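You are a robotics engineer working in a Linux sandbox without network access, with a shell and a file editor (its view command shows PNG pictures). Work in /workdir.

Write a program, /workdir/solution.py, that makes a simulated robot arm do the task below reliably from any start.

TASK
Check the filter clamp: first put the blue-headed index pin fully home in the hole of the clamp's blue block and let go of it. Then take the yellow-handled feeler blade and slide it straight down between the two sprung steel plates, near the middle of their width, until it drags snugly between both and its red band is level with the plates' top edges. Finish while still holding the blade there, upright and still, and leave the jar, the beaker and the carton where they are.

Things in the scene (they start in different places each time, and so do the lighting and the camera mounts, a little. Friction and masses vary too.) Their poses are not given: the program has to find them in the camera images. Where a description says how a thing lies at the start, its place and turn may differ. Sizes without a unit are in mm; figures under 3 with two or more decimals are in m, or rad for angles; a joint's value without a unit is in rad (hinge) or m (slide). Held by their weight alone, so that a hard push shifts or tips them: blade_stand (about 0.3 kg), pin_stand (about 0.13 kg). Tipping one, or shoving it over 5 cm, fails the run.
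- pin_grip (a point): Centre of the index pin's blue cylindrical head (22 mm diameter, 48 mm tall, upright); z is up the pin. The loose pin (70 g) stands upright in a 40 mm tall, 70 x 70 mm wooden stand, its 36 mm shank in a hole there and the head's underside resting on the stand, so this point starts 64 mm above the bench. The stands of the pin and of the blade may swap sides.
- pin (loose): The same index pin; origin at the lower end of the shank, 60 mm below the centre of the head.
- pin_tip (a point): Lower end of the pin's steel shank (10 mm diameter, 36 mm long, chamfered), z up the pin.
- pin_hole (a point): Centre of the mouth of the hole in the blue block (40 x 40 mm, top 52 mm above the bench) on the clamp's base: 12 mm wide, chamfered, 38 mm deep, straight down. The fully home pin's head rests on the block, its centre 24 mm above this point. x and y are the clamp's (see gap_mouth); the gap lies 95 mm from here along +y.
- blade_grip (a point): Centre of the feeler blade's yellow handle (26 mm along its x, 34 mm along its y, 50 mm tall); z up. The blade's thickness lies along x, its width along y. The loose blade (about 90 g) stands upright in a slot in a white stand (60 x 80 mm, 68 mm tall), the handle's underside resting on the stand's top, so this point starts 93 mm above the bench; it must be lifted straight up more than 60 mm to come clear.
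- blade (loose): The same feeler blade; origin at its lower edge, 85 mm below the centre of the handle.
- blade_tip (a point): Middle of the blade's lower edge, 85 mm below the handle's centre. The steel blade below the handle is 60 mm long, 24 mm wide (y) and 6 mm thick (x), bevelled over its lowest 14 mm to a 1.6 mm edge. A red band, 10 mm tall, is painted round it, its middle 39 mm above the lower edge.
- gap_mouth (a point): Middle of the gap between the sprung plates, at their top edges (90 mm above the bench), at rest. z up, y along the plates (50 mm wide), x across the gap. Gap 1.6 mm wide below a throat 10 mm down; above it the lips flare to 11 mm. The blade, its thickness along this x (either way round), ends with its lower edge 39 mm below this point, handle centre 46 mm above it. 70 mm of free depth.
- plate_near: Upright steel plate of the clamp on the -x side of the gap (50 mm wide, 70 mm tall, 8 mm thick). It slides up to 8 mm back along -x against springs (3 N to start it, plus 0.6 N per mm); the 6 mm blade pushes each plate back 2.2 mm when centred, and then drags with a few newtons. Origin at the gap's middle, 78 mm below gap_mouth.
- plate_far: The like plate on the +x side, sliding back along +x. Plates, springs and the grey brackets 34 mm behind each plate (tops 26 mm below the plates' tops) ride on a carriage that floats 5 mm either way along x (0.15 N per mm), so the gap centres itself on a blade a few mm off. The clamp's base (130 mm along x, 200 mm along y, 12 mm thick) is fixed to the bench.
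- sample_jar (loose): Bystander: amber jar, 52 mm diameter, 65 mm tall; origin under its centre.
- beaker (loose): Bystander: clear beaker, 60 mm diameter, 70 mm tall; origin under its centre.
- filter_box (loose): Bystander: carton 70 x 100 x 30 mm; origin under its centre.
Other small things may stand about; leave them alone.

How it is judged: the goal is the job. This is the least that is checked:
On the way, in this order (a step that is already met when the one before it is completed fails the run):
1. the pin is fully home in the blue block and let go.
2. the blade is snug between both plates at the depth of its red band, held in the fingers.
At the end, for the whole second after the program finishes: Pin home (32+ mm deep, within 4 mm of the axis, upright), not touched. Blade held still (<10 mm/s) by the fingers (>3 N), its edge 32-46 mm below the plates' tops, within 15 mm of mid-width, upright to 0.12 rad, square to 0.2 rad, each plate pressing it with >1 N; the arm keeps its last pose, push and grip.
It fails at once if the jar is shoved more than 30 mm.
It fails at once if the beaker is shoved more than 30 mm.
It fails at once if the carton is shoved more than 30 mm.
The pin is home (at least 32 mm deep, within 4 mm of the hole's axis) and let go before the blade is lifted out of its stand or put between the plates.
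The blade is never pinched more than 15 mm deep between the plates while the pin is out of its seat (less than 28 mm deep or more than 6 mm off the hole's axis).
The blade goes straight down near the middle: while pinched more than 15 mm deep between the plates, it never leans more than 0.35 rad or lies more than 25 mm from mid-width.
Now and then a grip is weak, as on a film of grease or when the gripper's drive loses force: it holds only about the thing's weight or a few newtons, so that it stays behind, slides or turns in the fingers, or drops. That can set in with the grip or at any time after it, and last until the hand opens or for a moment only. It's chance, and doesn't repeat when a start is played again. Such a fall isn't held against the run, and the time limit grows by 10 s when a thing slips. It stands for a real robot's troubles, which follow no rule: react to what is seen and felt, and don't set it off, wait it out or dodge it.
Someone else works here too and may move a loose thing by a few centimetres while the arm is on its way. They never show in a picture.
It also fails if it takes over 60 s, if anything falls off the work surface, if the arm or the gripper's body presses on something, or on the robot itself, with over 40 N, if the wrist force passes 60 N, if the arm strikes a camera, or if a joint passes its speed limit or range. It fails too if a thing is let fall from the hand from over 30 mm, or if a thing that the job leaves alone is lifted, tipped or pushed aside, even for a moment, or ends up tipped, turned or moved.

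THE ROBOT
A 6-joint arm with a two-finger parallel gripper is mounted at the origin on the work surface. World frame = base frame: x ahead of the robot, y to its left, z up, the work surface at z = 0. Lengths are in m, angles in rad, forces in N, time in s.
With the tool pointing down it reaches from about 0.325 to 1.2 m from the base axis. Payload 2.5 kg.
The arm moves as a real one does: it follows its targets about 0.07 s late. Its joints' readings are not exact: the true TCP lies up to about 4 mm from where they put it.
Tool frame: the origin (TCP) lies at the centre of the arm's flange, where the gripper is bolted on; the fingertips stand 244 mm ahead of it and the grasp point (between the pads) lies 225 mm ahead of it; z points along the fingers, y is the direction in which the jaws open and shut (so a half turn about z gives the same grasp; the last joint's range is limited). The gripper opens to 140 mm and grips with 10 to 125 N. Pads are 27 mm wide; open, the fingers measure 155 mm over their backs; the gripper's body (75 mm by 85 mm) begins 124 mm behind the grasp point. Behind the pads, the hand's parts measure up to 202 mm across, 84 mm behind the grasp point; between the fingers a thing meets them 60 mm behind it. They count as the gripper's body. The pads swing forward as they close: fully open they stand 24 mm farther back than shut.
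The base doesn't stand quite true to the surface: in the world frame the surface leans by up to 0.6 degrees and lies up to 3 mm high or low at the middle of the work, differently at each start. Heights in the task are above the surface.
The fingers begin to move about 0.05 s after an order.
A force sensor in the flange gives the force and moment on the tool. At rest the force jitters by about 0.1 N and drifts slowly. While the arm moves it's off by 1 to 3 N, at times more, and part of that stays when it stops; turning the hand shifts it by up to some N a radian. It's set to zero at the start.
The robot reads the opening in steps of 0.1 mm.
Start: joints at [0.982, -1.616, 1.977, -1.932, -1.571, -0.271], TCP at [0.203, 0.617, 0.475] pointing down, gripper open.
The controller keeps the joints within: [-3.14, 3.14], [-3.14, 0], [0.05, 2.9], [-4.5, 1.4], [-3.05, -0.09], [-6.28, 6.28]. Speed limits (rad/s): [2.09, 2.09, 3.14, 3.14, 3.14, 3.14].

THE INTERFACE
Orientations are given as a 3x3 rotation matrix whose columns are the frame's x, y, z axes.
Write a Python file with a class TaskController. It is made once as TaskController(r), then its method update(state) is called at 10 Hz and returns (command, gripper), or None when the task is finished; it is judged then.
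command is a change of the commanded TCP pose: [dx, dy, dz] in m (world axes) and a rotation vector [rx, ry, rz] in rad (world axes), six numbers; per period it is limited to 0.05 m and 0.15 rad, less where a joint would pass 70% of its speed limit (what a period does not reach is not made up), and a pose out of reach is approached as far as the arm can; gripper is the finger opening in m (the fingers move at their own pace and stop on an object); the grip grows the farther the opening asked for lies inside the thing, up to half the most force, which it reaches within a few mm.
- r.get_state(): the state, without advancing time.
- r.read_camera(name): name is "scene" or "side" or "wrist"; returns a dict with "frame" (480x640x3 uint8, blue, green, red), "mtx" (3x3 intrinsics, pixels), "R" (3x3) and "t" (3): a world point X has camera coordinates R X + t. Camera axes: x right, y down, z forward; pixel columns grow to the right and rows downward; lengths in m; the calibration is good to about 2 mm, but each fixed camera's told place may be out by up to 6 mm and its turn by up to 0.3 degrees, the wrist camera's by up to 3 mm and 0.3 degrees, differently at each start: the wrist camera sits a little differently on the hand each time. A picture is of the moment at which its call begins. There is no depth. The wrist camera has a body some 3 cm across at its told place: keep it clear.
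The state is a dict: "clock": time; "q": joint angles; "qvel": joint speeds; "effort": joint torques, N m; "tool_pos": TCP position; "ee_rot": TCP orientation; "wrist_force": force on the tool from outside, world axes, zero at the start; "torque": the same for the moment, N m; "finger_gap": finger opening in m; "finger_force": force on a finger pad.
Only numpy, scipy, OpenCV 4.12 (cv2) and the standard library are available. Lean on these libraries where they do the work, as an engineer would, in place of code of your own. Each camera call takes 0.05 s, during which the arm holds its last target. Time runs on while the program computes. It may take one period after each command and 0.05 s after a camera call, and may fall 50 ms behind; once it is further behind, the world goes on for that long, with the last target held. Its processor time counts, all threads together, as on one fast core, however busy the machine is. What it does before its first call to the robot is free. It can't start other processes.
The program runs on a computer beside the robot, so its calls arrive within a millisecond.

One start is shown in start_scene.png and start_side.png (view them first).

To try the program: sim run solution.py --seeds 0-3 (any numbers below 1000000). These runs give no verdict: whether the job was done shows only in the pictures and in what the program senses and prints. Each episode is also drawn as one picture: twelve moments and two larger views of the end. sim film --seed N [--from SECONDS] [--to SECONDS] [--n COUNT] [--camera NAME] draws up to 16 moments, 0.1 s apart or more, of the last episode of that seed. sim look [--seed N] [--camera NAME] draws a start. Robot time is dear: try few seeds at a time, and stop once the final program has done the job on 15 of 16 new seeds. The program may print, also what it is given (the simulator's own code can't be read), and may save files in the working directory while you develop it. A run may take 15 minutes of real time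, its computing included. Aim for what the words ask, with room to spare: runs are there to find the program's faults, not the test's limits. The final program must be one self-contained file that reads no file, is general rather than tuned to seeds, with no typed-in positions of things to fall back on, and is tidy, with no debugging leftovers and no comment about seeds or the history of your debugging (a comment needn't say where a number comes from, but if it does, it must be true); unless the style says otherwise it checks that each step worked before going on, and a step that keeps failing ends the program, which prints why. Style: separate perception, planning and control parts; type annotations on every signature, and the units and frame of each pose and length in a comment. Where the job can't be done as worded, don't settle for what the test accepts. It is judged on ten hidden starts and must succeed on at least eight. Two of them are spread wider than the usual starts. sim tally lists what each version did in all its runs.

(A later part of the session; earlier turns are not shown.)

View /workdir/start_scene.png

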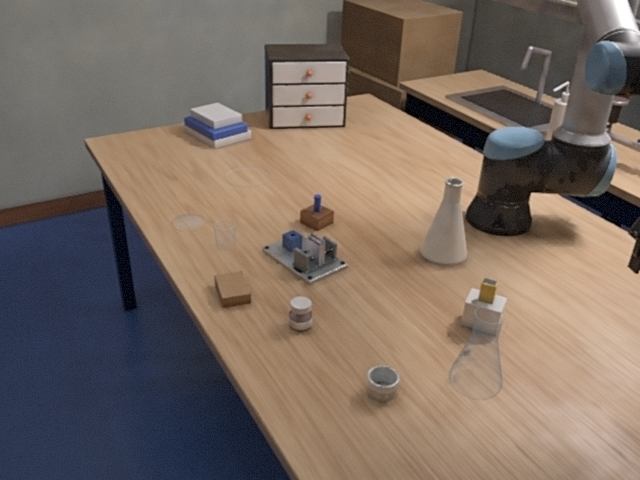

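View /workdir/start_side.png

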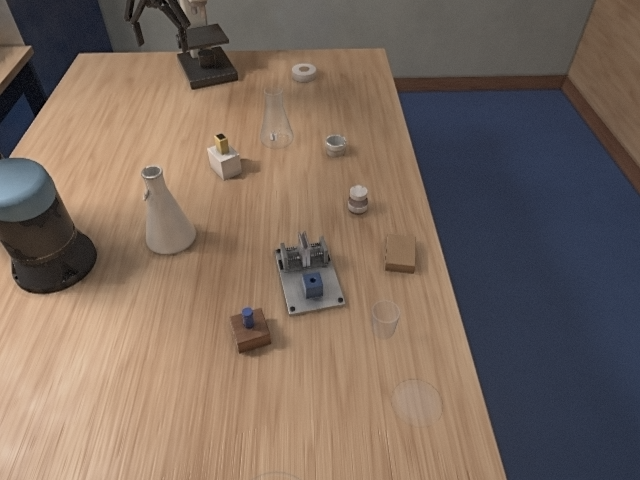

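```bash
cd /workdir && cat solution.py | sed -n 1,520p
```

```bash
cd /workdir && cat solution.py | sed -n 521,1200p | head -c 29000
```

```bash
cd /workdir && cat util.py rec.py ed.py; sim tally | tail -8; ls
```

```text
"""Check the filter clamp: seat the index pin, then slide the feeler blade between the plates.

Lengths are in m, angles in rad, forces in N and times in s; image lengths are in px.
A Pose is a 4x4 matrix that maps a thing's own frame into the world frame, unless its
comment names another parent. The frames are:
  world  the robot's base; z up.
  hand   the tool's axes (z along the fingers, y across the jaws, the camera on +x),
         with its origin at the grasp point.
  clamp  at the mouth of the pin's hole; z up, y towards the plates.
  part   at the centre of the pin's head or the blade's handle; z away from the tip and,
         for the blade, x through its thickness.
"""
from __future__ import annotations

from dataclasses import dataclass
from typing import Any, Generator, Iterable, Sequence, TypeVar

import cv2
import numpy as np
from scipy.ndimage import map_coordinates
from scipy.optimize import least_squares
from scipy.spatial.transform import Rotation

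Array = np.ndarray
Pose = np.ndarray
State = dict[str, Any]
Order = tuple[Array, float]  # change of the TCP pose (m, rad; world axes), finger opening (m)
T = TypeVar("T")
Steps = Generator[Order, None, T]  # yields one order per period, then returns a T


class Setback(Exception):
    """A step did not work; it may be tried again."""


class Failure(Exception):
    """The job cannot go on."""


# ======================================================================================
# Geometry
# ======================================================================================

UP = np.array([0.0, 0.0, 1.0])


def make_pose(position: Sequence[float] = (0, 0, 0), rotvec: Sequence[float] = (0, 0, 0)) -> Pose:
    """Pose from a position (m) and a rotation vector (rad), both in the parent frame."""
    pose = np.eye(4)
    pose[:3, :3] = cv2.Rodrigues(np.array(rotvec, float))[0]
    pose[:3, 3] = position
    return pose


def nudged(pose: Pose, offset: Sequence[float], rotvec: Sequence[float] = (0, 0, 0)) -> Pose:
    """The pose moved (m) and turned (rad) about its own origin, along the parent's axes."""
    result = make_pose(pose[:3, 3] + offset, rotvec)
    result[:3, :3] = result[:3, :3] @ pose[:3, :3]
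    return result


def relative(parent: Pose, pose: Pose) -> Pose:
    """A pose expressed in the frame of another."""
    return np.linalg.inv(parent) @ pose


def apply(pose: Pose, points: Array) -> Array:
    """Points (m) of the pose's own frame, in its parent frame."""
    return points @ pose[:3, :3].T + pose[:3, 3]


def distance(first: Pose, second: Pose) -> float:
    """Distance (m) between the origins of two poses."""
    return float(np.linalg.norm(first[:3, 3] - second[:3, 3]))


def turn_between(start: Pose, end: Pose) -> Array:
    """Rotation vector (rad, parent frame) that turns one pose into the other."""
    return Rotation.from_matrix(end[:3, :3] @ start[:3, :3].T).as_rotvec()


def hand_pose(position: Sequence[float], heading: float, lean: Sequence[float] = (0, 0, 0)) -> Pose:
    """Hand at a world position (m): pointing down with its x at a heading (rad), then leant (rad)."""
    return nudged(make_pose(position, heading * UP) @ np.diag([1.0, -1, -1, 1]), (0, 0, 0), lean)


def heading_and_lean(hand: Pose) -> tuple[float, Array]:
    """The heading (rad) and the horizontal rotation vector (rad, world) that make up a hand pose."""
    lean = Rotation.align_vectors([hand[:3, 2]], [-UP])[0]
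    x_axis = lean.inv().apply(hand[:3, 0])
    return float(np.arctan2(x_axis[1], x_axis[0])), lean.as_rotvec()


def box(half_x: float, half_y: float, levels: Sequence[float], y: float = 0.0) -> Array:
    """Corners (m) of a rectangle centred on (0, y), at each of the given z levels."""
    return np.array([(i * half_x, y + j * half_y, z) for z in levels for i in (-1, 1) for j in (-1, 1)])


def rings(radius: float, levels: Sequence[float], x: float = 0.0, y: float = 0.0) -> Array:
    """Points (m) of a circle centred on (x, y), at each of the given z levels."""
    angles = np.linspace(0, 2 * np.pi, 32, endpoint=False)
    return np.array([(x + radius * np.cos(a), y + radius * np.sin(a), z) for z in levels for a in angles])


# ======================================================================================
# The things
# ======================================================================================

@dataclass(frozen=True)
class Outline:
    """A convex piece of a thing, stronger in one colour cue than what surrounds it."""
    vertices: Array      # m, the thing's frame
    cue: str
    top: bool = False    # a top face, seen only from the thing's +z side


Model = tuple[Outline, ...]


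@dataclass(frozen=True)
class Part:
    """A loose thing that is to be put into the clamp."""
    name: str
    cue: str                     # colour of its grip
    grip_model: Model            # what shows wherever it is
    shaft_model: Model           # what shows only when it is out of its stand and the clamp
    glint_model: Model           # rough highlights that tell which way the shaft points
    widths: tuple[float, float]  # m, of the grip along part x and y
    shaft_widths: tuple[float, float]  # m, of the steel below the grip
    length: float                # m, centre of the grip to the tip
    half_height: float           # m, centre of the grip to either of its ends
    stand_height: float          # m, centre of the grip above the bench when in its stand
    seat: tuple[float, ...]      # m, clamp frame: centre of the grip when in place
    depth: float                 # m, tip below the mouth of the hole or gap when in place
    least_turn: float            # rad, smallest turn on the pads that the camera can tell
    is_round: bool


HOLE_HEIGHT = 0.052  # m, origin of the clamp frame above the bench
CLAMP_MODEL: Model = (
    Outline(box(0.0197, 0.0197, [0.0]), "blue"),             # top of the block
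    Outline(box(0.065, 0.100, [-0.040], y=0.050), "blue"),   # base, bluer than the wood
    *(Outline(rings(0.0057, [-0.040, -0.037], x, y), "dark")  # screw heads
      for x in (-0.055, 0.055) for y in (-0.040, 0.140)),
)
CLAMP_COLUMNS = (  # m, clamp frame: half extent in x, least y, most y, top
    (0.020, -0.020, 0.020, 0.0),     # block
    (0.060, 0.064, 0.126, 0.012),    # carriage and brackets
    (0.013, 0.068, 0.122, 0.038),    # plates
)
STAND_RADIUS = 0.050  # m, encloses either stand
PIN = Part(
    name="pin", cue="blue",
    grip_model=(Outline(rings(0.0107, [0.024]), "blue", top=True),
                Outline(rings(0.0108, [-0.023, 0.024]), "blue")),
    shaft_model=(Outline(rings(0.005, [-0.059, -0.024]), "blue"),),
    glint_model=(Outline(rings(0.002, [-0.058, -0.027]), "light"),),
    widths=(0.022, 0.022), shaft_widths=(0.010, 0.010),
    length=0.060, half_height=0.024, stand_height=0.064,
    seat=(0.0, 0.0, 0.024), depth=0.036, least_turn=0.2, is_round=True)
BLADE = Part(
    name="blade", cue="yellow",
    grip_model=(Outline(box(0.0097, 0.0136, [0.025, 0.026]), "grey", top=True),  # cap on the handle
                Outline(np.vstack([box(0.013, 0.015, [-0.023, 0.023]), box(0.011, 0.017, [-0.023, 0.023]),
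                                   box(0.011, 0.015, [-0.025, 0.025])]), "ochre")),  # rounded handle
    shaft_model=(Outline(box(0.003, 0.012, [-0.051, -0.041]), "red"),),  # band
    glint_model=(),
    widths=(0.026, 0.034), shaft_widths=(0.006, 0.024),
    length=0.085, half_height=0.025, stand_height=0.093,
    seat=(0.0, 0.095, 0.084), depth=0.039, least_turn=0.06, is_round=False)


# ======================================================================================
# Perception: known outlines are fitted to colour edges in the wrist camera's pictures
# ======================================================================================

CUES = {  # weights on (blue, green, red)
    "blue": (1.0, -0.5, -0.5),
    "yellow": (-1.0, 1.75, -0.75),
    "ochre": (-1.0, 1.35, -0.35),  # yellow against white and steel as well as wood, in warm light too
    "red": (0.0, -1.0, 1.0),
    "dark": (-0.114, -0.587, -0.299),
    "light": (0.114, 0.587, 0.299),
    "grey": (0.97, -0.68, -0.59),  # less yellow and somewhat darker, which holds under glare
}
MOUNT_SIGMA = np.array([0.002, 0.002, 0.002, 0.003, 0.003, 0.008])  # m, rad; camera frame
BORDER = 10            # px at the picture's sides in which a thing counts as cut off
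EDGE_SPACING = 2.5     # px between the points of an outline
EDGE_SLOPES = ((30, 90), (1.2, 2.5))  # brightness levels, and the least cue change per px for an edge there
# Least share of a model's outlines that must lie on edges for a thing to count as seen:
MIN_SUPPORT = 0.5          # when it is searched for
MIN_WEAK_SUPPORT = 0.35    # where it is expected, or where a closer look will follow
MIN_HELD_SUPPORT = 0.2     # when the fingers hide much of it


class View:
    """One picture, with the pose of the camera that took it."""

    def __init__(self, shot: dict[str, Array], mount: Pose) -> None:
        self.intrinsics = shot["mtx"]
        self.told = np.eye(4)  # world in the camera frame, as the robot tells it
        self.told[:3, :3], self.told[:3, 3] = shot["R"], shot["t"]
        self.mount = mount     # told camera frame in the true camera frame
        frame = cv2.GaussianBlur(shot["frame"].astype(np.float32), (0, 0), 0.7)
        self.size = np.array(frame.shape[1::-1])
        self.cues = {name: frame @ np.float32(weights) for name, weights in CUES.items()}

    @property
    def camera(self) -> Pose:
        """The camera's pose."""
        return np.linalg.inv(self.mount @ self.told)

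    def project(self, points: Array) -> Array:
        """Pixels of world points (m)."""
        rays = apply(self.mount @ self.told, points) @ self.intrinsics.T
        return rays[..., :2] / rays[..., 2:]

    def point_at(self, pixel: Array, height: float) -> Array:
        """World point (m) seen at a pixel, given its world z (m)."""
        camera = self.camera
        ray = camera[:3, :3] @ np.linalg.solve(self.intrinsics, [*pixel, 1.0])
        return camera[:3, 3] + ray * (height - camera[2, 3]) / ray[2]

    def sample(self, cue: str, pixels: Array) -> Array:
        """The cue at the given pixels."""
        return map_coordinates(self.cues[cue], [pixels[..., 1], pixels[..., 0]], order=1, mode="nearest")


@dataclass
class Edges:
    """Points of an outline and where they lie in one view."""
    points: Array    # m, the thing's frame
    pixels: Array    # px
    normals: Array   # outward unit vectors in the picture


@dataclass
class Fit:
    """A pose found in pictures."""
    pose: Pose
    support: float   # share of the model's outlines that lie on an edge


def trace(outline: Outline, pose: Pose, view: View) -> Edges:
    """Evenly spaced points round the outline's silhouette, as far as it can be seen."""
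    world = apply(pose, outline.vertices)
    corners = view.project(world)
    start = cv2.convexHull(corners.astype(np.float32), returnPoints=False)[:, 0]
    end = np.roll(start, -1)
    sides = corners[end] - corners[start]
    lengths = np.linalg.norm(sides, axis=1) + 1e-9
    reached = np.cumsum(lengths)
    along = np.linspace(0, reached[-1], int(np.clip(reached[-1] / EDGE_SPACING, 8, 160)), endpoint=False)
    side = np.searchsorted(reached, along, side="right")
    rest = ((reached[side] - along) / lengths[side])[:, None]
    points = rest * outline.vertices[start[side]] + (1 - rest) * outline.vertices[end[side]]
    normals = (sides[:, ::-1] * (1, -1) / lengths[:, None])[side]
    pixels = view.project(apply(pose, points))
    seen = np.all((pixels > 3) & (pixels < view.size - 4), axis=1)
    if outline.top:
        sight = view.camera[:3, 3] - world[0]
        seen &= sight @ pose[:3, 2] > 0.5 * np.linalg.norm(sight)
    return Edges(points[seen], pixels[seen], normals[seen])


def snap(edges: Edges, cue: str, view: View, reach: float) -> Edges:
    """Those points with an edge within reach (px) along their normal, moved on to that edge."""
    offsets = np.arange(-reach - 1.5, reach + 1.51, 0.5)
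    profile = view.sample(cue, edges.pixels[:, None] + offsets[:, None] * edges.normals[:, None])
    slope = (profile[:, :-4] - profile[:, 4:]) / 2
    best = 1 + slope[:, 1:-1].argmax(axis=1)
    before, peak, after = (slope[np.arange(len(best)), best + k] for k in (-1, 0, 1))
    least = np.interp(view.sample("light", edges.pixels), *EDGE_SLOPES)
    found = (peak > least) & (peak >= before) & (peak >= after)
    offset = offsets[best + 2] + 0.25 * (after - before) / np.maximum(2 * peak - before - after, 1e-6)
    pixels = edges.pixels + offset[:, None] * edges.normals
    return Edges(edges.points[found], pixels[found], edges.normals[found])


def support(model: Model, pose: Pose, views: Sequence[View]) -> float:
    """Mean share of each outline in view that lies within a pixel of an edge."""
    traced = [(trace(outline, pose, view), outline.cue, view) for view in views for outline in model]
    shares = [len(snap(edges, cue, view, 1.0).points) / len(edges.points)
              for edges, cue, view in traced if len(edges.points) > 4]
    return float(np.mean(shares)) if shares else 0.0


def fit(model: Model, guess: Pose, views: Sequence[View], sigma: Sequence[float],
        axes: Pose = np.eye(4), reaches: Sequence[float] = (4, 2, 2), calibrate: bool = False) -> Fit:
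    """Refine a pose so that the model's outlines lie on edges in all the views.

    sigma is the doubt about the guess along and about the given axes (m, rad); a zero locks
    that freedom. Edges are sought within each of the reaches (px) in turn. With calibrate,
    the views' camera mount is refined as well.
    """
    scale = np.r_[sigma, MOUNT_SIGMA * calibrate]
    free = np.flatnonzero(scale)

    def unpack(x: Array) -> Pose:
        change = np.zeros(12)
        change[free] = x * scale[free]
        if calibrate:
            for view in views:
                view.mount = make_pose(change[6:9], change[9:])
        return nudged(guess, axes[:3, :3] @ change[:3], axes[:3, :3] @ change[3:6])

    def match(pose: Pose, view: View, reach: float) -> Edges:
        pieces = [snap(trace(outline, pose, view), outline.cue, view, reach) for outline in model]
        return Edges(np.vstack([piece.points for piece in pieces]),
                     np.vstack([piece.pixels for piece in pieces]),
                     np.vstack([piece.normals for piece in pieces]))

    def residuals(x: Array, matches: Sequence[Edges], knee: float) -> Array:
        """Misses (px), counting less and less beyond the knee (px), and the guess's pull."""
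        pose = unpack(x)
        misses = np.concatenate([np.sum((view.project(apply(pose, m.points)) - m.pixels) * m.normals, axis=1)
                                 for view, m in zip(views, matches)])
        return np.r_[np.sign(misses) * knee * np.sqrt(np.log1p((misses / knee) ** 2)), x]

    x = np.zeros(len(free))
    for reach in reaches:
        matches = [match(unpack(x), view, reach) for view in views]
        x = least_squares(residuals, x, args=(matches, reach / 4), method="lm", ftol=1e-3).x
    pose = unpack(x)
    return Fit(pose, support(model, pose, views))


def align(model: Model, guess: Pose, view: View, spread: float) -> tuple[float, Pose]:
    """Slide a guess level by up to spread (px) to where its outlines show most; also says how much."""
    steps = np.arange(-spread, spread + 1, 2.0)
    shifts = np.stack(np.meshgrid(steps, steps), axis=-1).reshape(-1, 1, 2)
    scores = []
    for outline in model:
        edges = trace(outline, guess, view)
        if len(edges.points) > 4:
            pixels, normals = edges.pixels[::2] + shifts, 2 * edges.normals[::2]
            contrast = view.sample(outline.cue, pixels - normals) - view.sample(outline.cue, pixels + normals)
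            scores.append(np.tanh(contrast / 25).mean(axis=1))
    if not scores:
        return 0.0, guess
    score = np.mean(scores, axis=0)
    centre = view.point_at(view.project(guess[:3, 3]) + shifts[score.argmax(), 0], guess[2, 3])
    return float(score.max()), nudged(guess, centre - guess[:3, 3])


def search(model: Model, guesses: Iterable[Pose], view: View, spread: float, sigma: Sequence[float],
           axes: Pose = np.eye(4)) -> Fit:
    """The best of the fits that start from the most promising guesses."""
    ranked = sorted((align(model, guess, view, spread) for guess in guesses), key=lambda pair: -pair[0])
    return max((fit(model, guess, [view], sigma, axes) for _, guess in ranked[:3]),
               key=lambda result: result.support, default=Fit(np.eye(4), 0.0))


def patches(view: View, cue: str, height: float) -> list[Array]:
    """World centres (m) of the small blue or yellow patches wholly in view, taken to lie at a world z (m)."""
    level = 20 if cue == "blue" else np.median(view.cues[cue][::8, ::8]) + 6
    mask = cv2.morphologyEx(np.uint8(view.cues[cue] > level), cv2.MORPH_CLOSE, np.ones((5, 5), np.uint8))
    centres = []
    for contour in cv2.findContours(mask, cv2.RETR_EXTERNAL, cv2.CHAIN_APPROX_SIMPLE)[0]:
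        moments = cv2.moments(cv2.convexHull(contour))
        if moments["m00"] > 20 and np.all((contour > BORDER) & (contour < view.size - BORDER)):
            pixel = np.array([moments["m10"], moments["m01"]]) / moments["m00"]
            centre, right, below = (view.point_at(pixel + step, height) for step in ((0, 0), (1, 0), (0, 1)))
            area = moments["m00"] * np.linalg.norm(np.cross(right - centre, below - centre))  # m^2
            if 1e-4 < area < 6e-3:
                centres.append(centre)
    return centres


def find_clamp(view: View) -> Pose | None:
    """The clamp's pose, if the view shows it."""
    guesses = [make_pose(centre, yaw * UP) for centre in patches(view, "blue", HOLE_HEIGHT)
               for yaw in np.arange(-np.pi, np.pi, 0.06)]
    found = search(CLAMP_MODEL, guesses, view, 2, (0.01, 0.01, 0.004, 0, 0, 0.1))
    return found.pose if found.support > MIN_SUPPORT else None


def find_standing(part: Part, view: View, height: float) -> Fit:
    """The likeliest pose of the part upright, with its centre near a world z (m)."""
    yaws = [0.0] if part.is_round else np.arange(0, np.pi, 0.2)
    guesses = [make_pose(centre - 0.015 * UP, yaw * UP)
               for centre in patches(view, part.cue, height + 0.015) for yaw in yaws]
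    return search(part.grip_model, guesses, view, 12, (0.01, 0.01, 0.004, 0, 0, 0.2 * (not part.is_round)))


def find_lying(part: Part, view: View, bench: float) -> Fit:
    """The likeliest pose of the part on its side, on or near a bench at a world z (m)."""
    rolls = [0.0] if part.is_round else [0.0, np.pi / 2]
    guesses = [make_pose(centre, yaw * UP) @ make_pose(rotvec=(0, np.pi / 2, 0)) @ make_pose(rotvec=roll * UP)
               for centre in patches(view, part.cue, bench + 0.02)
               for yaw in np.arange(-np.pi, np.pi, 0.2) for roll in rolls]
    model = part.grip_model + part.shaft_model + part.glint_model
    return search(model, guesses, view, 4, (0.01, 0.01, 0.015, 0.1, 0.1, 0.2))


def find_in_clamp(part: Part, view: View, clamp: Pose) -> Fit:
    """The likeliest pose of the part left in the clamp: the pin drops home, the blade may stick higher."""
    if part is PIN:
        return fit(part.grip_model[:1], clamp @ make_pose(part.seat), [view], (0.001, 0.001, 0.001, 0, 0, 0))
    guesses = [clamp @ make_pose(part.seat + rise * UP) for rise in np.arange(0, part.depth - 0.005, 0.004)]
    return search(part.grip_model, guesses, view, 12, (0.003, 0.008, 0.004, 0.05, 0.02, 0.02), clamp)


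def is_standing(pose: Pose) -> bool:
    """Whether a part's pose is about upright."""
    return bool(pose[2, 2] > 0.9)


def is_in_clamp(part: Part, pose: Pose, clamp: Pose) -> bool:
    """Whether a part stands over its place in the clamp."""
    return is_standing(pose) and bool(np.linalg.norm(relative(clamp, pose)[:2, 3] - part.seat[:2]) < 0.025)


def find_part(part: Part, view: View, clamp: Pose, anywhere: bool) -> Pose | None:
    """The part's pose in its stand or, with anywhere, also in the clamp or on its side."""
    bench = clamp[2, 3] - HOLE_HEIGHT
    standing = find_standing(part, view, bench + part.stand_height)
    fits = [] if is_in_clamp(part, standing.pose, clamp) else [standing]
    if anywhere:
        fits += [find_in_clamp(part, view, clamp), find_lying(part, view, bench)]
    found = max(fits, key=lambda result: result.support, default=Fit(np.eye(4), 0.0))
    return found.pose if found.support > MIN_SUPPORT else None


def refine_part(part: Part, pose: Pose, views: Sequence[View]) -> Fit:
    """A part's pose from several views of it at rest."""
    if is_standing(pose):
        sigma = (0.01, 0.01, 0.003, 0, 0, 0.1 * (not part.is_round))
        return fit(part.grip_model, pose, views, sigma, reaches=(8, 4, 2, 2))
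    sigma = (0.01, 0.01, 0.02, 0.3, 0.3, 0.1)
    return fit(part.grip_model + part.shaft_model, pose, views, sigma, reaches=(8, 4, 2, 2))


def measure_seated_pin(views: Sequence[View], clamp: Pose) -> Fit:
    """The pose of the pin in its hole, from views that are first registered on the clamp."""
    for view in views:
        seen = fit(CLAMP_MODEL, clamp, [view], (0.003, 0.003, 0, 0, 0, 0.01)).pose
        view.told = view.told @ seen @ np.linalg.inv(clamp)
    return fit(PIN.grip_model[:1], clamp @ make_pose(PIN.seat), views, (0.001, 0.001, 0.003, 0, 0, 0))


def track_held(part: Part, view: View, hand: Pose, held: Pose) -> Fit:
    """The part's pose in the hand frame, given its last one.

    It can slide along its own axis and turn on the pads. Either is believed only if the part's
    top has moved in the picture and the new pose accounts much better for the edges.
    """
    model, expected = part.grip_model, hand @ held

    def top_shift(pose: Pose) -> float:
        """How far (px) a pose puts the part's top from where it was."""
        before, after = (view.project(apply(each, part.half_height * UP)) for each in (expected, pose))
        return float(np.linalg.norm(after - before))

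    slides = [expected @ make_pose(slide * UP) for slide in np.arange(-0.039, 0.04, 0.003)]
    turns = [nudged(pose, (0, 0, 0), turn * hand[:3, 1])
             for pose in slides[1::2] for turn in np.arange(-0.9, 0.91, 0.1)]
    slid = search(model, slides, view, 0, (0, 0, 0.004, 0, 0, 0), expected)
    turned = search(model, turns, view, 0, (0.002, 0, 0.004, 0, 0.08, 0), hand)
    best = Fit(expected, support(model, expected, [view]))
    if slid.support > best.support + 0.1 and slid.support > MIN_HELD_SUPPORT:
        best = slid if top_shift(slid.pose) > 1.2 else Fit(expected, slid.support)
    if (turned.support > max(best.support + 0.2, MIN_SUPPORT) and top_shift(turned.pose) > 4
            and np.linalg.norm(turn_between(expected, turned.pose)) > part.least_turn):
        best = turned
    return Fit(relative(hand, best.pose), best.support)


# ======================================================================================
# Planning: where the hand should be
# ======================================================================================

SURVEY_POINTS = (  # m, world: hand positions from which the bench is searched, in turn
    (0.50, 0.0, 0.50), (0.40, 0.0, 0.48), (0.45, 0.25, 0.45), (0.48, -0.22, 0.45), (0.62, 0.0, 0.48))
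FINGERTIP_REACH = 0.019   # m, fingertips ahead of the grasp point
PAD_HALF_WIDTH = 0.0135   # m
CAMERA_CORNER = np.array([0.10, 0.02, -0.19])  # m, hand frame
CARRY_HEIGHT = 0.073      # m above the clamp's origin: lowest point of a carried part
CROSSING_HEIGHT = 0.110   # m above the clamp's origin: least height at which the empty hand travels
LOOK_HEIGHT = 0.180       # m above the clamp's origin: hand when it looks for a part
MOST_LEAN = 0.7           # rad, of a hand that reaches for an upright part
SIDE_GRASP_ANGLE = np.pi / 3  # rad between the hand and a part that is picked up off its side

# With the base turned further right than this (rad), the shoulder's housing swings out low
# over the bench in front of the robot, where tall things may stand.
LEAST_BASE_ANGLE = -0.84
SHOULDER_SIDE = np.array([-np.sin(LEAST_BASE_ANGLE), np.cos(LEAST_BASE_ANGLE), 0.0])  # world; the arm's left there
WRIST_CENTRE = np.array([0.0, 0.0, -0.342])  # m, hand frame: where the last two joints' axes meet
WRIST_OFFSET = 0.174      # m that the wrist centre lies to the left of the base's axis


def shoulder_room(hand: Pose) -> float:
    """How far (m) the wrist could still go to the right before the base reaches its least angle."""
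    return float(apply(hand, WRIST_CENTRE) @ SHOULDER_SIDE - WRIST_OFFSET)


def is_far_right(point: Array) -> bool:
    """Whether an upright hand over a world point (m) would turn the base too far."""
    return shoulder_room(hand_pose(point, 0.0)) < 0


def spare_shoulder(hand: Pose, pivot: Array, towards: Array = SHOULDER_SIDE) -> Pose:
    """The hand pose leant about a world point (m), towards a world direction, until the shoulder has room."""
    for angle in np.arange(0, MOST_LEAN, 0.01):
        leant = make_pose(pivot, angle * np.cross(UP, towards)) @ make_pose(-pivot) @ hand
        if shoulder_room(leant) >= 0:
            break
    return leant


def working_heading(clamp: Pose) -> float:
    """Hand heading (rad) with the jaws across the gap and the camera on the block's side."""
    return float(np.arctan2(-clamp[1, 1], -clamp[0, 1]))


def calibration_poses(clamp: Pose) -> list[Pose]:
    """Hand poses a quarter turn apart from which the camera sees the whole clamp."""
    heading = working_heading(clamp)
    return [hand_pose(apply(clamp, np.array([-0.01, 0.04, 0.13])), heading + np.pi / 2),
            hand_pose(apply(clamp, np.array([0.0, 0.11, 0.12])), heading)]
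```

```text


def inspection_poses(clamp: Pose) -> list[Pose]:
    """Hand poses from which the camera sees the seated pin aslant and from above."""
    return [hand_pose(apply(clamp, np.array([0.0, y, CROSSING_HEIGHT])), working_heading(clamp))
            for y in (-0.03, 0.08)]


def look_pose(point: Array, clamp: Pose) -> Pose:
    """Hand pose with the camera about over a world point (m)."""
    heading = np.arctan2(SHOULDER_SIDE[1], SHOULDER_SIDE[0]) if is_far_right(point) else working_heading(clamp)
    upright = hand_pose((*point[:2], clamp[2, 3] + LOOK_HEIGHT), heading) @ make_pose((-0.06, 0, 0))
    return spare_shoulder(upright, point)


def grasp_standing(part: Part, pose: Pose, clamp: Pose) -> Pose:
    """Hand pose that takes an upright part from above, the blade by its broad faces.

    Far to the right the hand leans, about the jaws' axis, and takes the blade by whichever
    faces let it lean best.
    """
    centre = pose[:3, 3]
    heading, symmetry = working_heading(clamp), np.pi
    if is_far_right(centre):
        heading, symmetry = np.arctan2(SHOULDER_SIDE[1], SHOULDER_SIDE[0]), np.pi / 2
    if not part.is_round:
        along_width = np.arctan2(pose[1, 1], pose[0, 1])
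        heading += (along_width - heading + symmetry / 2) % symmetry - symmetry / 2
    upright = hand_pose(centre, heading)
    hand = spare_shoulder(upright, centre, upright[:3, 0])
    pad_corner = -FINGERTIP_REACH * hand[2, 2] + PAD_HALF_WIDTH * abs(hand[2, 0])  # m, below the grasp point
    return nudged(hand, (pad_corner - 0.016) * UP)


def fallen_look_poses(point: Array, clamp: Pose) -> list[Pose]:
    """Hand poses for two more views, from different sides, of a part lying at a world point (m)."""
    above = look_pose(point, clamp)
    return [spare_shoulder(above @ make_pose(offset), point) for offset in ((-0.02, -0.12, 0.06), (0.06, 0.0, 0.07))]


def grasp_lying(part: Part, pose: Pose, angle: float, along: float = 0.004) -> Pose:
    """Hand pose that takes a part off its side, with the pads' corners level with its underside.

    The hand is at an angle (rad) to the part's z axis, and along (m) that axis from its centre.
    """
    axis = pose[:3, 2]
    flat = abs(pose[2, 0]) > abs(pose[2, 1])
    across = np.cross(UP, axis) if part.is_round else pose[:3, int(flat)]
    normal = np.cross(axis, across)
    normal *= np.sign(normal[2]) / np.linalg.norm(normal)
    sin, cos = np.sin(angle), np.cos(angle)
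    hand = np.eye(4)
    hand[:3, 0], hand[:3, 2] = sin * axis - cos * normal, -cos * axis - sin * normal
    hand[:3, 1] = np.cross(hand[:3, 2], hand[:3, 0])
    pad_corner = FINGERTIP_REACH * sin + PAD_HALF_WIDTH * abs(cos)  # m, below the grasp point
    hand[:3, 3] = pose[:3, 3] + along * axis + (pad_corner - part.widths[int(not flat)] / 2) * normal
    return hand


def hand_hull(opening: float) -> Array:
    """Points (m, hand frame) over the fingers, the body and the camera, at an opening (m)."""
    depths = np.arange(-FINGERTIP_REACH, 0.20, 0.008)  # m behind the grasp point
    half_x = np.interp(depths, (0.04, 0.06, 0.115, 0.124), (PAD_HALF_WIDTH, 0.02, 0.02, 0.038))
    outer = np.interp(depths, (0.035, 0.05, 0.084, 0.14), (opening / 2 + 0.008, opening / 2 + 0.03, 0.072, 0.045))
    inner = np.where(depths < 0.06, opening / 2, 0.0)
    points = [(i * x, j * y, -depth) for depth, x, *span in zip(depths, half_x, inner, outer)
              for y in np.linspace(*span, 4) for i in (-1, 0, 1) for j in (-1, 1)]
    return np.vstack([points, CAMERA_CORNER])


def clearance(hand: Pose, opening: float, clamp: Pose, standing: Sequence[tuple[Part, Array]]) -> float:
    """Room (m) between the hand, at an opening (m), and the clamp or the stands.

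    standing lists where the parts' centres (m, world) are or were when upright.
    """
    world = apply(hand, hand_hull(opening))
    x, y, z = apply(np.linalg.inv(clamp), world).T
    gaps = [np.max([abs(x) - half_x, low - y, y - high, z - top], axis=0) for half_x, low, high, top in CLAMP_COLUMNS]
    for part, centre in standing:
        radius, height = np.linalg.norm(world[:, :2] - centre[:2], axis=1), world[:, 2] - centre[2]
        if not is_in_clamp(part, make_pose(centre), clamp):
            gaps.append(np.maximum(radius - STAND_RADIUS, height + part.half_height + 0.004))
        gaps.append(np.maximum(radius - max(part.widths) * 0.6, height - part.half_height))
    return float(np.min(gaps))


def over_work_area(hand: Pose, clamp: Pose) -> bool:
    """Whether a leaning hand keeps away from the robot's base and from the bench's unseen margins."""
    camera, middle = apply(hand, CAMERA_CORNER)[:2], apply(clamp, np.array(BLADE.seat))[:2]  # m, world
    return bool(np.linalg.norm(camera) > 0.42 and np.linalg.norm(camera - middle) < 0.36)


def plan_side_grasp(part: Part, pose: Pose, clamp: Pose,
                    standing: Sequence[tuple[Part, Array]]) -> tuple[Pose, float, bool]:
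    """A free grasp of a fallen part: hand pose, opening (m), and whether it can go into the clamp so held."""
    vertical = np.arccos(pose[2, 2])  # rad, the angle at which the hand points straight down
    choices = [(min(SIDE_GRASP_ANGLE, vertical), along) for along in (0.004, 0.010)]
    choices += [(vertical + lean, along) for lean in (0, 0.25, -0.25, 0.5) for along in (0, 0.012, -0.012, 0.02)]
    choices += [(np.pi / 2, -part.half_height - beyond) for beyond in (0.020, 0.028)]  # by the shaft
    for least in (0.004, 0.001):  # m of room
        for angle, along in choices:
            hand = grasp_lying(part, pose, angle, along)
            for spare in (0.020, 0.010):  # m, opening beyond the part's width
                opening = grip_width(part, relative(hand, pose)) + spare
                if ((hand[2, 2] < -0.99 or over_work_area(hand, clamp)) and shoulder_room(hand) > -0.01
                        and clearance(hand, opening, clamp, standing) > least):
                    return hand, opening, angle <= SIDE_GRASP_ANGLE
    raise Failure(f"the {part.name} has fallen where the fingers cannot get at it")


def resting_pose(part: Part, held: Pose, home: Array) -> Pose:
    """Hand pose that lays the held part (hand frame) on its stand, tip towards the robot.

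    home is the part's centre (m, world) when it stood there.
    """
    outward = np.array([*home[:2], 0.0]) / np.linalg.norm(home[:2])
    lean = np.arctan2(held[2, 2], held[0, 2])  # rad about the hand's y, which levels the part
    hand = hand_pose((0, 0, 0), np.arctan2(outward[1], outward[0])) @ make_pose(rotvec=(0, lean, 0))
    thickness = part.widths[1 - jaw_axis(held)]
    centre = home + (thickness / 2 - part.half_height) * UP + 0.02 * outward
    return nudged(hand, centre - (hand @ held)[:3, 3])


def jaw_axis(held: Pose) -> int:
    """Which of a held part's (hand frame) axes lies across the jaws: 0 for x, 1 for y."""
    return int(abs(held[1, 1]) > abs(held[1, 0]))


def grip_width(part: Part, held: Pose) -> float:
    """The part's width (m) between the pads, given its pose in the hand frame."""
    by_shaft = np.linalg.inv(held)[2, 3] < -part.half_height - PAD_HALF_WIDTH
    return (part.shaft_widths if by_shaft else part.widths)[jaw_axis(held)]


def squared_up(part: Part, held: Pose) -> Pose:
    """The part's pose (hand frame) once the closing pads have centred it and turned it square to them."""
    axis = held[:3, 2] * (1, 0, 1)
    axis /= np.linalg.norm(axis)
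    jaws = np.array([0.0, 1.0, 0.0])
    x_axis = jaws if part.is_round or jaw_axis(held) == 0 else np.cross(jaws, axis)
    squared = make_pose(held[:3, 3] * (1, 0, 1))
    squared[:3, :3] = np.column_stack([x_axis, np.cross(axis, x_axis), axis])
    return squared


def seating_poses(part: Part, held: Pose, clamp: Pose) -> list[Pose]:
    """The hand poses that have the part, held as given (hand frame), upright in its place."""
    turns = np.arange(0, 2 * np.pi, np.pi / 16 if part.is_round else np.pi)
    return [clamp @ make_pose(part.seat, turn * UP) @ np.linalg.inv(held) for turn in turns]


def best_seating_pose(part: Part, held: Pose, clamp: Pose) -> Pose:
    """Of the seating poses, one with the camera on the block's side or, if it leans, away from the robot."""
    hands = seating_poses(part, held, clamp)
    if held[2, 2] < -0.999:
        return min(hands, key=lambda hand: hand[:3, 0] @ clamp[:3, 1])
    return min(hands, key=lambda hand: (shoulder_room(hand) < 0, hand[:2, 2] @ clamp[:2, 3]))


def at_carry_height(hand: Pose, part: Part, held: Pose, clamp: Pose, margin: float = 0.0) -> Pose:
    """The hand pose raised or lowered so that the held part (hand frame) clears the clamp; margin in m."""
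    lowest = apply(hand @ held, np.array([[0, 0, -part.length], [0, 0, part.half_height]]))[:, 2].min()
    return nudged(hand, (clamp[2, 3] + CARRY_HEIGHT + margin - lowest) * UP)


def seat_error(part: Part, pose: Pose, clamp: Pose) -> Array:
    """How far (m, clamp frame) the part's tip is from where it belongs."""
    tip = apply(relative(clamp, pose), -part.length * UP)
    return tip - (part.seat - part.length * UP)


# ======================================================================================
# Control: timed, force-guarded motions of the hand
# ======================================================================================

PERIOD = 0.1             # s
FLANGE = make_pose((0, 0, -0.225))  # the TCP in the hand frame
TRAVEL_SPEED = 0.45      # m/s, peak
TURN_SPEED = 1.4         # rad/s, peak, about the vertical
LEAN_SPEED = 0.7         # rad/s, peak
MOST_WIND_UP = 4.4       # rad; a large turn goes the other way round rather than take the last joint past this
MOST_LAG = (0.08, 0.35)  # m, rad that the hand may be behind its commanded pose
BUMP_FORCE = 12.0        # N, on top of the sensor's shift with turning
SHIFT_PER_TURN = 10.0    # N/rad
SQUEEZE = 0.012          # m, opening asked for inside the part's width
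FIRM_GRIP = 40.0         # N on a pad; a sound grip gives about 60


class Arm:
    """Keeps the commanded hand pose and finger opening, and moves them period by period."""

    def __init__(self, state: State) -> None:
        self.state = state
        self.target = self.hand
        self.opening: float = state["finger_gap"]  # m
        self.gripping = False

    @property
    def hand(self) -> Pose:
        """The measured hand pose."""
        tcp = np.eye(4)
        tcp[:3, :3], tcp[:3, 3] = self.state["ee_rot"], self.state["tool_pos"]
        return tcp @ np.linalg.inv(FLANGE)

    @property
    def force(self) -> Array:
        """The force on the tool (N, world axes), with the sensor's offset."""
        return np.array(self.state["wrist_force"])

    @property
    def empty(self) -> bool:
        """Whether the fingers have come to the opening asked for, with nothing between them."""
        return bool(self.state["finger_gap"] < self.opening + 0.002)

    def step(self, hand: Pose) -> Steps[None]:
        """Command a hand pose for one period."""
        before, after = self.target @ FLANGE, hand @ FLANGE
        self.target = hand
        yield np.r_[after[:3, 3] - before[:3, 3], turn_between(before, after)], self.opening
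        if distance(self.hand, hand) > MOST_LAG[0] or np.linalg.norm(turn_between(self.hand, hand)) > MOST_LAG[1]:
            raise Failure("the arm does not follow its commands")
        if self.gripping and self.empty:
            self.gripping = False
            raise Setback("it slipped out of the fingers")

    def pause(self, seconds: float) -> Steps[None]:
        """Hold the commanded pose."""
        for _ in range(round(seconds / PERIOD)):
            yield from self.step(self.target)

    def sweep(self, goal: Pose, speed: float = TRAVEL_SPEED) -> Steps[None]:
        """Command a smooth straight move to a hand pose at a peak speed (m/s); back off from a bump."""
        if shoulder_room(goal) < -0.03:
            raise Failure("the next move would swing the shoulder out over the bench")
        start, rest = self.target, self.force
        (heading, lean), (end_heading, end_lean) = heading_and_lean(start), heading_and_lean(goal)
        way, tilt = goal[:3, 3] - start[:3, 3], end_lean - lean
        turn = (end_heading - heading + np.pi) % (2 * np.pi) - np.pi
        last_joint = self.state["q"][5] - turn  # rad at the goal; it turns against the heading
        if abs(turn) > 1.0 and abs(last_joint) > MOST_WIND_UP:
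            turn += 2 * np.pi * np.sign(last_joint)
        seconds = max(np.linalg.norm(way) / speed + np.linalg.norm(tilt) / LEAN_SPEED / 2,
                      abs(turn) / TURN_SPEED, np.linalg.norm(tilt) / LEAN_SPEED, PERIOD)
        limit = BUMP_FORCE + SHIFT_PER_TURN * min(abs(turn) + np.linalg.norm(tilt), 2.0)
        passed = [start, start]
        for phase in np.linspace(0, np.pi, int(np.ceil(seconds * np.pi / 2 / PERIOD)) + 1)[1:]:
            share = (1 - np.cos(phase)) / 2
            passed.append(hand_pose(start[:3, 3] + share * way, heading + share * turn, lean + share * tilt))
            yield from self.step(passed[-1])
            if np.linalg.norm(self.force - rest) > limit:
                yield from self.step(passed[-2])
                yield from self.step(passed[-3])
                raise Setback("the hand bumped into something")

    def move(self, goal: Pose, speed: float = TRAVEL_SPEED) -> Steps[None]:
        """Move to a hand pose at a peak speed (m/s) and come to rest there."""
        for _ in range(3):
            yield from self.sweep(goal, speed)
            yield from self.pause(0.2)
            if distance(self.hand, goal) < 0.002 and np.linalg.norm(turn_between(self.hand, goal)) < 0.01:
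                return
            yield from self.pause(0.2)
            self.target = self.hand  # the controller drops what it could not reach
        raise Setback("the hand could not reach its goal")

    def press(self, direction: Array, way: float, stop_force: float,
              fast: tuple[float, float] = (0, 0)) -> Steps[float]:
        """Feel along a world direction for up to way (m), giving way to sideways forces.

        Goes faster over the stretch fast (m from the start) and eases off at stop_force (N).
        Returns the most resistance (N) that was felt over three periods together.
        """
        rest, gone, felt = self.force, 0.0, [np.zeros(3)]
        while gone < way - 1e-6 and -felt[-1] @ direction < stop_force:
            sideways = felt[-1] - (felt[-1] @ direction) * direction
            size = np.linalg.norm(sideways) + 1e-9
            give = sideways / size * np.clip((size - 2.0) * 1e-4, 0, 5e-4)
            advance = 0.0 if size > 12 else min(0.002 if fast[0] <= gone < fast[1] else 0.001, way - gone)
            gone += advance
            yield from self.step(nudged(self.target, advance * direction + give))
            felt.append(self.force - rest)
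            if size > 25 or len(felt) > 100:
                break
        if -felt[-1] @ direction >= stop_force:
            yield from self.step(nudged(self.target, -0.001 * direction))
        yield from self.pause(0.2)
        return float(np.convolve(-np.array(felt) @ direction, np.ones(3) / 3).max())

    def close(self, width: float) -> Steps[None]:
        """Grip a thing of the given width (m)."""
        self.opening = max(width - SQUEEZE, 0.0)
        yield from self.await_fingers()
        if self.empty or self.state["finger_gap"] > width + 0.004:
            raise Setback(f"the fingers closed to {self.state['finger_gap'] * 1e3:.0f} mm")
        self.gripping = True

    def open(self, opening: float) -> Steps[None]:
        """Set the fingers to an opening (m), letting go of what they hold."""
        self.gripping, self.opening = False, opening
        yield from self.await_fingers()

    def await_fingers(self) -> Steps[None]:
        """Wait until the fingers have stopped."""
        yield from self.pause(PERIOD)
        for _ in range(15):
            gap = self.state["finger_gap"]
            yield from self.pause(PERIOD)
            if abs(self.state["finger_gap"] - gap) < 0.0005:
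                return


# ======================================================================================
# The job
# ======================================================================================

ATTEMPTS = 5
ENTERED_DEPTH = 0.008    # m, tip below the mouth once it is safely inside
MIN_DRAG = 1.0           # N, felt along the blade as it goes in
WIDE_OPENING = 0.080     # m
MOUTH_CLEARANCE = 0.008  # m, tip above the hole or gap for the last look
AIM_OFFSETS = (  # m along and across the pads, tried in turn when the tip misses the mouth
    (0, 0), (0.004, 0), (-0.004, 0), (0.008, 0), (-0.008, 0), (0, 0.003), (0, -0.003))


class TaskController:
    """Runs the job, one order per call of update."""

    def __init__(self, r: Any) -> None:
        self.robot = r
        self.arm = Arm(r.get_state())
        self.mount = np.eye(4)   # told wrist camera frame in the true one
        self.clamp = np.eye(4)   # set by the survey
        self.homes: dict[str, Array] = {}  # m, world: the parts' centres in their stands
        self.held = np.eye(4)    # hand frame: the part in the fingers, while the arm grips one
        self.steps = self.job()

    def update(self, state: State) -> Order | None:
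        """The order for this period, or None when the job is over."""
        self.arm.state = state
        try:
            return next(self.steps, None)
        except (Failure, Setback) as reason:
            print(f"Stopped: {reason}.")
            return None

    def job(self) -> Steps[None]:
        """Find everything, seat the pin, then the blade."""
        view = yield from self.survey()
        yield from self.calibrate(view)
        for part in (PIN, BLADE):
            yield from self.install(part)
        print("Done: the pin is home and the blade is held between the plates.")

    def report(self, part: Part, news: str) -> None:
        """Print how a part is getting on."""
        print(f"{self.arm.state['clock']:.1f} s, {part.name}: {news}.")

    def look(self) -> View:
        """A picture from the wrist camera."""
        return View(self.robot.read_camera("wrist"), self.mount)

    def survey(self) -> Steps[View]:
        """Find the clamp and the parts from high up; returns the view that showed the clamp."""
        clamp_view = None
        for point in SURVEY_POINTS:
            yield from self.arm.move(hand_pose(point, 0.0))
            view = self.look()
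            if clamp_view is None and (clamp := find_clamp(view)) is not None:
                self.clamp, clamp_view = clamp, view
            for part in (PIN, BLADE):
                found = find_standing(part, view, part.stand_height)
                if found.support > MIN_WEAK_SUPPORT and not is_in_clamp(part, found.pose, self.clamp):
                    self.homes.setdefault(part.name, found.pose[:3, 3])
            if clamp_view is not None and len(self.homes) == 2:
                return clamp_view
        raise Failure("the clamp, the pin and the blade were not all found")

    def calibrate(self, first_view: View) -> Steps[None]:
        """Measure the clamp closely, and with it how the camera sits on the hand."""
        views = [first_view]
        self.arm.opening = WIDE_OPENING
        for pose in calibration_poses(self.clamp):
            yield from self.arm.move(pose)
            views.append(self.look())
        found = fit(CLAMP_MODEL, self.clamp, views, (0.01, 0.01, 0.005, 0.008, 0.008, 0.05),
                    reaches=(10, 5, 2, 2), calibrate=True)
        if found.support < MIN_SUPPORT:
            raise Failure("the close views of the clamp do not agree")
        self.clamp, self.mount = found.pose, first_view.mount

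    def install(self, part: Part) -> Steps[None]:
        """Bring a part into the clamp, starting over after a setback."""
        place = self.homes[part.name]  # m, world: where to look for it first
        for attempt in range(ATTEMPTS):
            try:
                if not self.arm.gripping:
                    pose, view = yield from self.locate(part, place, anywhere=attempt > 0)
                    if part is PIN and is_in_clamp(PIN, pose, self.clamp) and (yield from self.pin_is_home()):
                        return
                    yield from (self.pick_standing if is_standing(pose) else self.pick_lying)(part, pose, view)
                yield from self.carry(part)
                yield from (self.seat_pin if part is PIN else self.seat_blade)()
                return
            except Setback as reason:
                self.report(part, str(reason))
                place = self.arm.hand[:3, 3]
        raise Failure(f"the {part.name} was not in place after {ATTEMPTS} attempts")

    # ---- Picking ----

    def withdraw(self) -> Steps[None]:
        """Take the empty hand back along its fingers and up to a height where it can cross the bench."""
        if self.arm.opening < max(BLADE.widths):
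            yield from self.arm.open(0.05)
        if self.arm.target[2, 2] > -0.95:
            yield from self.arm.sweep(self.arm.target @ make_pose((0, 0, -0.05)), 0.25)
        rise = self.clamp[2, 3] + CROSSING_HEIGHT - self.arm.target[2, 3]
        if rise > 0:
            yield from self.arm.sweep(nudged(self.arm.target, rise * UP))
        self.arm.opening = WIDE_OPENING

    def locate(self, part: Part, place: Array, anywhere: bool) -> Steps[tuple[Pose, View]]:
        """Find the part near a world place (m) or else from higher up; returns a view from above it."""
        yield from self.withdraw()
        wider = [hand_pose(point, 0.0) for point in SURVEY_POINTS]
        station = look_pose(place, self.clamp)
        for _ in range(6):
            yield from self.arm.move(station)
            view = self.look()
            pose = find_part(part, view, self.clamp, anywhere)
            if pose is None and not wider:
                break
            above = wider.pop(0) if pose is None else look_pose(pose[:3, 3], self.clamp)
            if pose is not None and distance(above, station) < 0.06:
                return pose, view
            station = above
        raise Failure(f"the {part.name} is nowhere to be seen")

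    def pick_standing(self, part: Part, pose: Pose, view: View) -> Steps[None]:
        """Come down on an upright part, checking on the way that it is still where it was seen."""
        views = [view]
        approach = relative(pose, grasp_standing(part, pose, self.clamp))  # part frame
        for height, speed in ((0.06, TRAVEL_SPEED), (0.0, 0.15)):  # m above the grasp, m/s
            yield from self.arm.move(nudged(pose @ approach, height * UP), speed)
            views.append(self.look())
            pose = refine_part(part, pose, views).pose
            if min(support(part.grip_model, pose, [each]) for each in views) < MIN_WEAK_SUPPORT:
                raise Setback("it is no longer where it was seen")
        if not is_in_clamp(part, pose, self.clamp):
            self.homes[part.name] = pose[:3, 3]
        for _ in range(3):
            yield from self.take(part, pose)
            start, grasp = self.arm.target, self.held
            yield from self.arm.move(nudged(start, 0.015 * UP), 0.1)
            self.check_held(part)
            if distance(self.held, grasp) < 0.002 and self.arm.state["finger_force"] > FIRM_GRIP:
                return
            self.report(part, "the grip is weak; taking it again")
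            yield from self.arm.move(nudged(start, min(distance(self.held, grasp), 0.015) * UP), 0.1)
            yield from self.arm.open(0.045)
            yield from self.arm.move(start, 0.1)
            pose = fit(part.grip_model, pose, [self.look()], (0.002, 0.002, 0, 0, 0, 0)).pose
        raise Setback("the grip stays weak")

    def pick_lying(self, part: Part, pose: Pose, view: View) -> Steps[None]:
        """Take a fallen part with a leaning hand, so that it can be turned upright."""
        views = [view]
        for station in fallen_look_poses(pose[:3, 3], self.clamp):
            yield from self.arm.move(station)
            views.append(self.look())
            found = refine_part(part, pose, views)
            pose = found.pose
        if found.support < MIN_WEAK_SUPPORT:
            raise Setback("it is not clear how it lies")
        standing = [(each, self.homes[each.name]) for each in (PIN, BLADE)]
        if part is BLADE:
            standing.append((PIN, apply(self.clamp, np.array(PIN.seat))))
        grasp, self.arm.opening, final = plan_side_grasp(part, pose, self.clamp, standing)
        yield from self.arm.move(nudged(grasp, max(self.clamp[2, 3] + CROSSING_HEIGHT - grasp[2, 3], 0.04) * UP))
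        yield from self.arm.move(nudged(grasp, 0.03 * UP), 0.15)
        yield from self.feel_and_take(part, pose, grasp)
        if not final:
            yield from self.regrasp_on_stand(part)

    def feel_and_take(self, part: Part, pose: Pose, grasp: Pose) -> Steps[None]:
        """Lower the fingertips until they touch what a lying part rests on, ease up and take it."""
        way = self.arm.target[2, 3] - grasp[2, 3]
        yield from self.arm.press(-UP, way + 0.003, 4.0, fast=(0, way - 0.010))
        if self.arm.target[2, 3] > grasp[2, 3] + 0.009:
            raise Setback("something is in the way of the fingers")
        yield from self.arm.move(nudged(self.arm.target, 0.003 * UP))
        yield from self.take(part, pose)

    def regrasp_on_stand(self, part: Part) -> Steps[None]:
        """Lay the held part on its stand, where there is room, and take it again with a leaning hand."""
        rest = resting_pose(part, self.held, self.homes[part.name])
        for hand in (self.arm.target, rest):
            yield from self.arm.move(at_carry_height(hand, part, self.held, self.clamp, margin=0.02))
        yield from self.arm.move(nudged(rest, 0.012 * UP), 0.2)
        yield from self.arm.press(-UP, 0.017, 4.0, fast=(0, 0.005))
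        pose = self.arm.hand @ self.held
        yield from self.arm.open(part.widths[jaw_axis(self.held)] + 0.016)
        yield from self.arm.move(nudged(self.arm.target, 0.012 * UP))
        views = [self.look()]
        yield from self.arm.move(nudged(grasp_lying(part, pose, SIDE_GRASP_ANGLE), 0.012 * UP))
        pose = refine_part(part, pose, [*views, self.look()]).pose
        grasp = grasp_lying(part, pose, SIDE_GRASP_ANGLE)
        yield from self.arm.move(nudged(grasp, 0.008 * UP), 0.1)
        yield from self.feel_and_take(part, pose, grasp)

    def take(self, part: Part, pose: Pose) -> Steps[None]:
        """Close the fingers on the part at its pose and measure how it then sits in them."""
        held = relative(self.arm.hand, pose)
        yield from self.arm.close(grip_width(part, held))
        hand = self.arm.hand
        held = squared_up(part, held)
        self.held = relative(hand, fit(part.grip_model, hand @ held, [self.look()],
                                       (0.002, 0.001, 0, 0, 0, 0), hand).pose)

    def check_held(self, part: Part) -> View:
        """Measure anew how the part sits in the hand; returns the view.

        A pin that is too dim to make out is taken not to have moved; it is checked once let go.
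        """
        view = self.look()
        found = track_held(part, view, self.arm.hand, self.held)
        if part is BLADE and found.support < MIN_HELD_SUPPORT:
            raise Setback("it cannot be made out between the fingers")
        self.held = found.pose
        return view

    # ---- Placing ----

    def carry(self, part: Part) -> Steps[None]:
        """Lift the part straight up and bring it, upright, over its place."""
        yield from self.arm.move(at_carry_height(self.arm.target, part, self.held, self.clamp), 0.3)
        self.check_held(part)
        above = at_carry_height(best_seating_pose(part, self.held, self.clamp), part, self.held, self.clamp)
        level = at_carry_height(self.arm.target, part, self.held, self.clamp)
        if level[2, 3] > self.arm.target[2, 3] + 0.005:
            yield from self.arm.sweep(level)
        yield from self.arm.move(above)
        self.check_held(part)

    def seated_hand(self, part: Part) -> Pose:
        """The hand pose, the same way round as now, that has the held part in its place."""
        return min(seating_poses(part, self.held, self.clamp),
                   key=lambda hand: np.linalg.norm(turn_between(self.arm.target, hand)))

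    def aim(self, part: Part) -> Steps[None]:
        """Bring the tip just over the mouth, seeing it and the clamp in one picture."""
        lift = (part.depth + MOUTH_CLEARANCE) * self.clamp[:3, 2]
        yield from self.arm.move(nudged(self.seated_hand(part), lift), 0.2)
        view = self.check_held(part)
        leaning = self.arm.target[2, 2] > -0.9
        found = fit(CLAMP_MODEL, self.clamp, [view], (0.003, 0.003, 0.003 * leaning, 0, 0, 0.01))
        if found.support > MIN_HELD_SUPPORT:
            self.clamp = found
```

```text
import pickle,glob,cv2,numpy as np
np.set_printoptions(precision=4,suppress=True,linewidth=200)
def load(f):
    if isinstance(f,int): f=sorted(glob.glob('data/r_*'))[f]
    L=[];T=[]
    with open(f,'rb') as h:
        while 1:
            try: a,b=pickle.load(h);L+=a;T+=b
            except EOFError: return L,T
def sheet(I,n,name='a.png'):
    I=list(I)
    while len(I)%n: I.append(I[0]*0)
    cv2.imwrite(name,np.vstack([np.hstack(I[i:i+n]) for i in range(0,len(I),n)]))
def views(f):
    import solution as S
    L,T=load(f);out=[]
    for n,st,c in L:
        t=min(T,key=lambda t:abs(t['clock']-st['clock']-.1))
        v=S.View(c,T[-1]['mount']);v.img=c['frame'];v.st=st;v.t=t;v.hand=S.Arm(st).hand;out.append(v)
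    return out,T
def crop(v,items=(),c=(290,280),r=60,s=4,img=None):
    import solution as S
    x,y=int(np.clip(c[0]-r,0,640-2*r)),int(np.clip(c[1]-r,0,480-2*r))
    I=cv2.resize((v.img if img is None else img)[y:y+2*r,x:x+2*r],None,fx=s,fy=s,interpolation=cv2.INTER_CUBIC)
    for M,P in items:
        for o in M:
            for p in S.trace(o,P,v).pixels: cv2.circle(I,tuple(np.int32((p-(x,y)+.5)*s)),1,(0,255,0),-1)
    cv2.putText(I,'%.1f'%v.st['clock'],(5,20),0,.7,(255,255,255),2);return I

import pickle as _pk, time as _tm
_Inner=TaskController
_ch=_Inner.check_held
def _check(s,part):
    h=s.held;v=_ch(s,part)
    if np.abs(h-s.held).max()>1e-6 or support(part.grip_model,s.arm.hand@s.held,[v])<.25: print('  [held %.1f]'%s.arm.state['clock'],(h[:3,3]*1e3).round(1),'->',(s.held[:3,3]*1e3).round(1),'pitch',round(s.held[0,2],3),'sup',round(support(part.grip_model,s.arm.hand@s.held,[v]),2),'F',round(s.arm.state['finger_force']))
    return v
_Inner.check_held=_check

class _Rec:
    def __init__(s,r): s.r=r; s.log=[]
    def get_state(s): return s.r.get_state()
    def read_camera(s,n):
        st=s.r.get_state(); c=s.r.read_camera(n); s.log.append((n,st,c)); return c
class TaskController:
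    def __init__(s,r): s.rec=_Rec(r); s.c=_Inner(s.rec); s.tr=[]; s.name='data/r_%d.pkl'%_tm.time_ns(); s.n=0
    def update(s,st):
        s.tr.append(dict(st,mount=s.c.mount,clamp=s.c.clamp,held=s.c.held,gripping=s.c.arm.gripping))
        try: c=s.c.update(st)
        except Exception:
            import traceback; print(traceback.format_exc()); c=None
        if len(s.tr)==1: print(s.name)
        if c is None or len(s.tr)%20==0:
            with open(s.name,'ab') as f: _pk.dump((s.rec.log,s.tr[s.n:]),f)
            s.rec.log=[]; s.n=len(s.tr)
        if c is None:
            w=[round(t['clock'],1) for t in s.tr if t['gripping'] and t['finger_force']<45]
            print('  [least q1] %.2f'%min(t['q'][0] for t in s.tr),{k:(v.round(3),round(np.arctan2(v[1],v[0])-np.arcsin(.174/np.hypot(*v[:2])),2)) for k,v in s.c.homes.items()})
            if w: print('  [weak]',w[0],w[-1],len(w),min(round(t['finger_force'],1) for t in s.tr if t['gripping']))
        return c
s=open('/workdir/solution.py').read()
def rep(a,b):
    global s
    assert s.count(a)==1,(s.count(a),a); s=s.replace(a,b); open('/workdir/solution.py','w').write(s)
def between(a,b,new):
    global s
    assert s.count(a)==1,(s.count(a),a)
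    i=s.index(a);j=s.index(b,i);s=s[:i]+new+s[j:]; open('/workdir/solution.py','w').write(s)
version 14, d2.py: 1 runs, on seeds 11; peak wrist force 18 N, highest fall 16 mm, largest shift of a thing to be left alone 0 mm
version 15, dp.py: 1 runs, on seeds 8; peak wrist force 11 N, highest fall 103 mm, largest shift of a thing to be left alone 2 mm
version 16, solution.py: 8 runs, on seeds 100-107; peak wrist force 20 N, highest fall 0 mm, largest shift of a thing to be left alone 0 mm
version 17, solution.py: 8 runs, on seeds 200-207; peak wrist force 27 N, highest fall 0 mm, largest shift of a thing to be left alone 1 mm
version 18, dev.py: 2 runs, on seeds 201,206; peak wrist force 12 N, highest fall 0 mm, largest shift of a thing to be left alone 0 mm
version 19, solution.py: 16 runs, on seeds 300-315; peak wrist force 28 N, highest fall 0 mm, largest shift of a thing to be left alone 20 mm
version 20, dev.py: 4 runs, on seeds 9,301,303,313; peak wrist force 22 N, highest fall 0 mm, largest shift of a thing to be left alone 0 mm
The program as it stands hasn't run.
a.png
data
dev.py
ed.py
pics
rec.py
scratch
solution.py
start_scene.png
start_side.png
util.py
```

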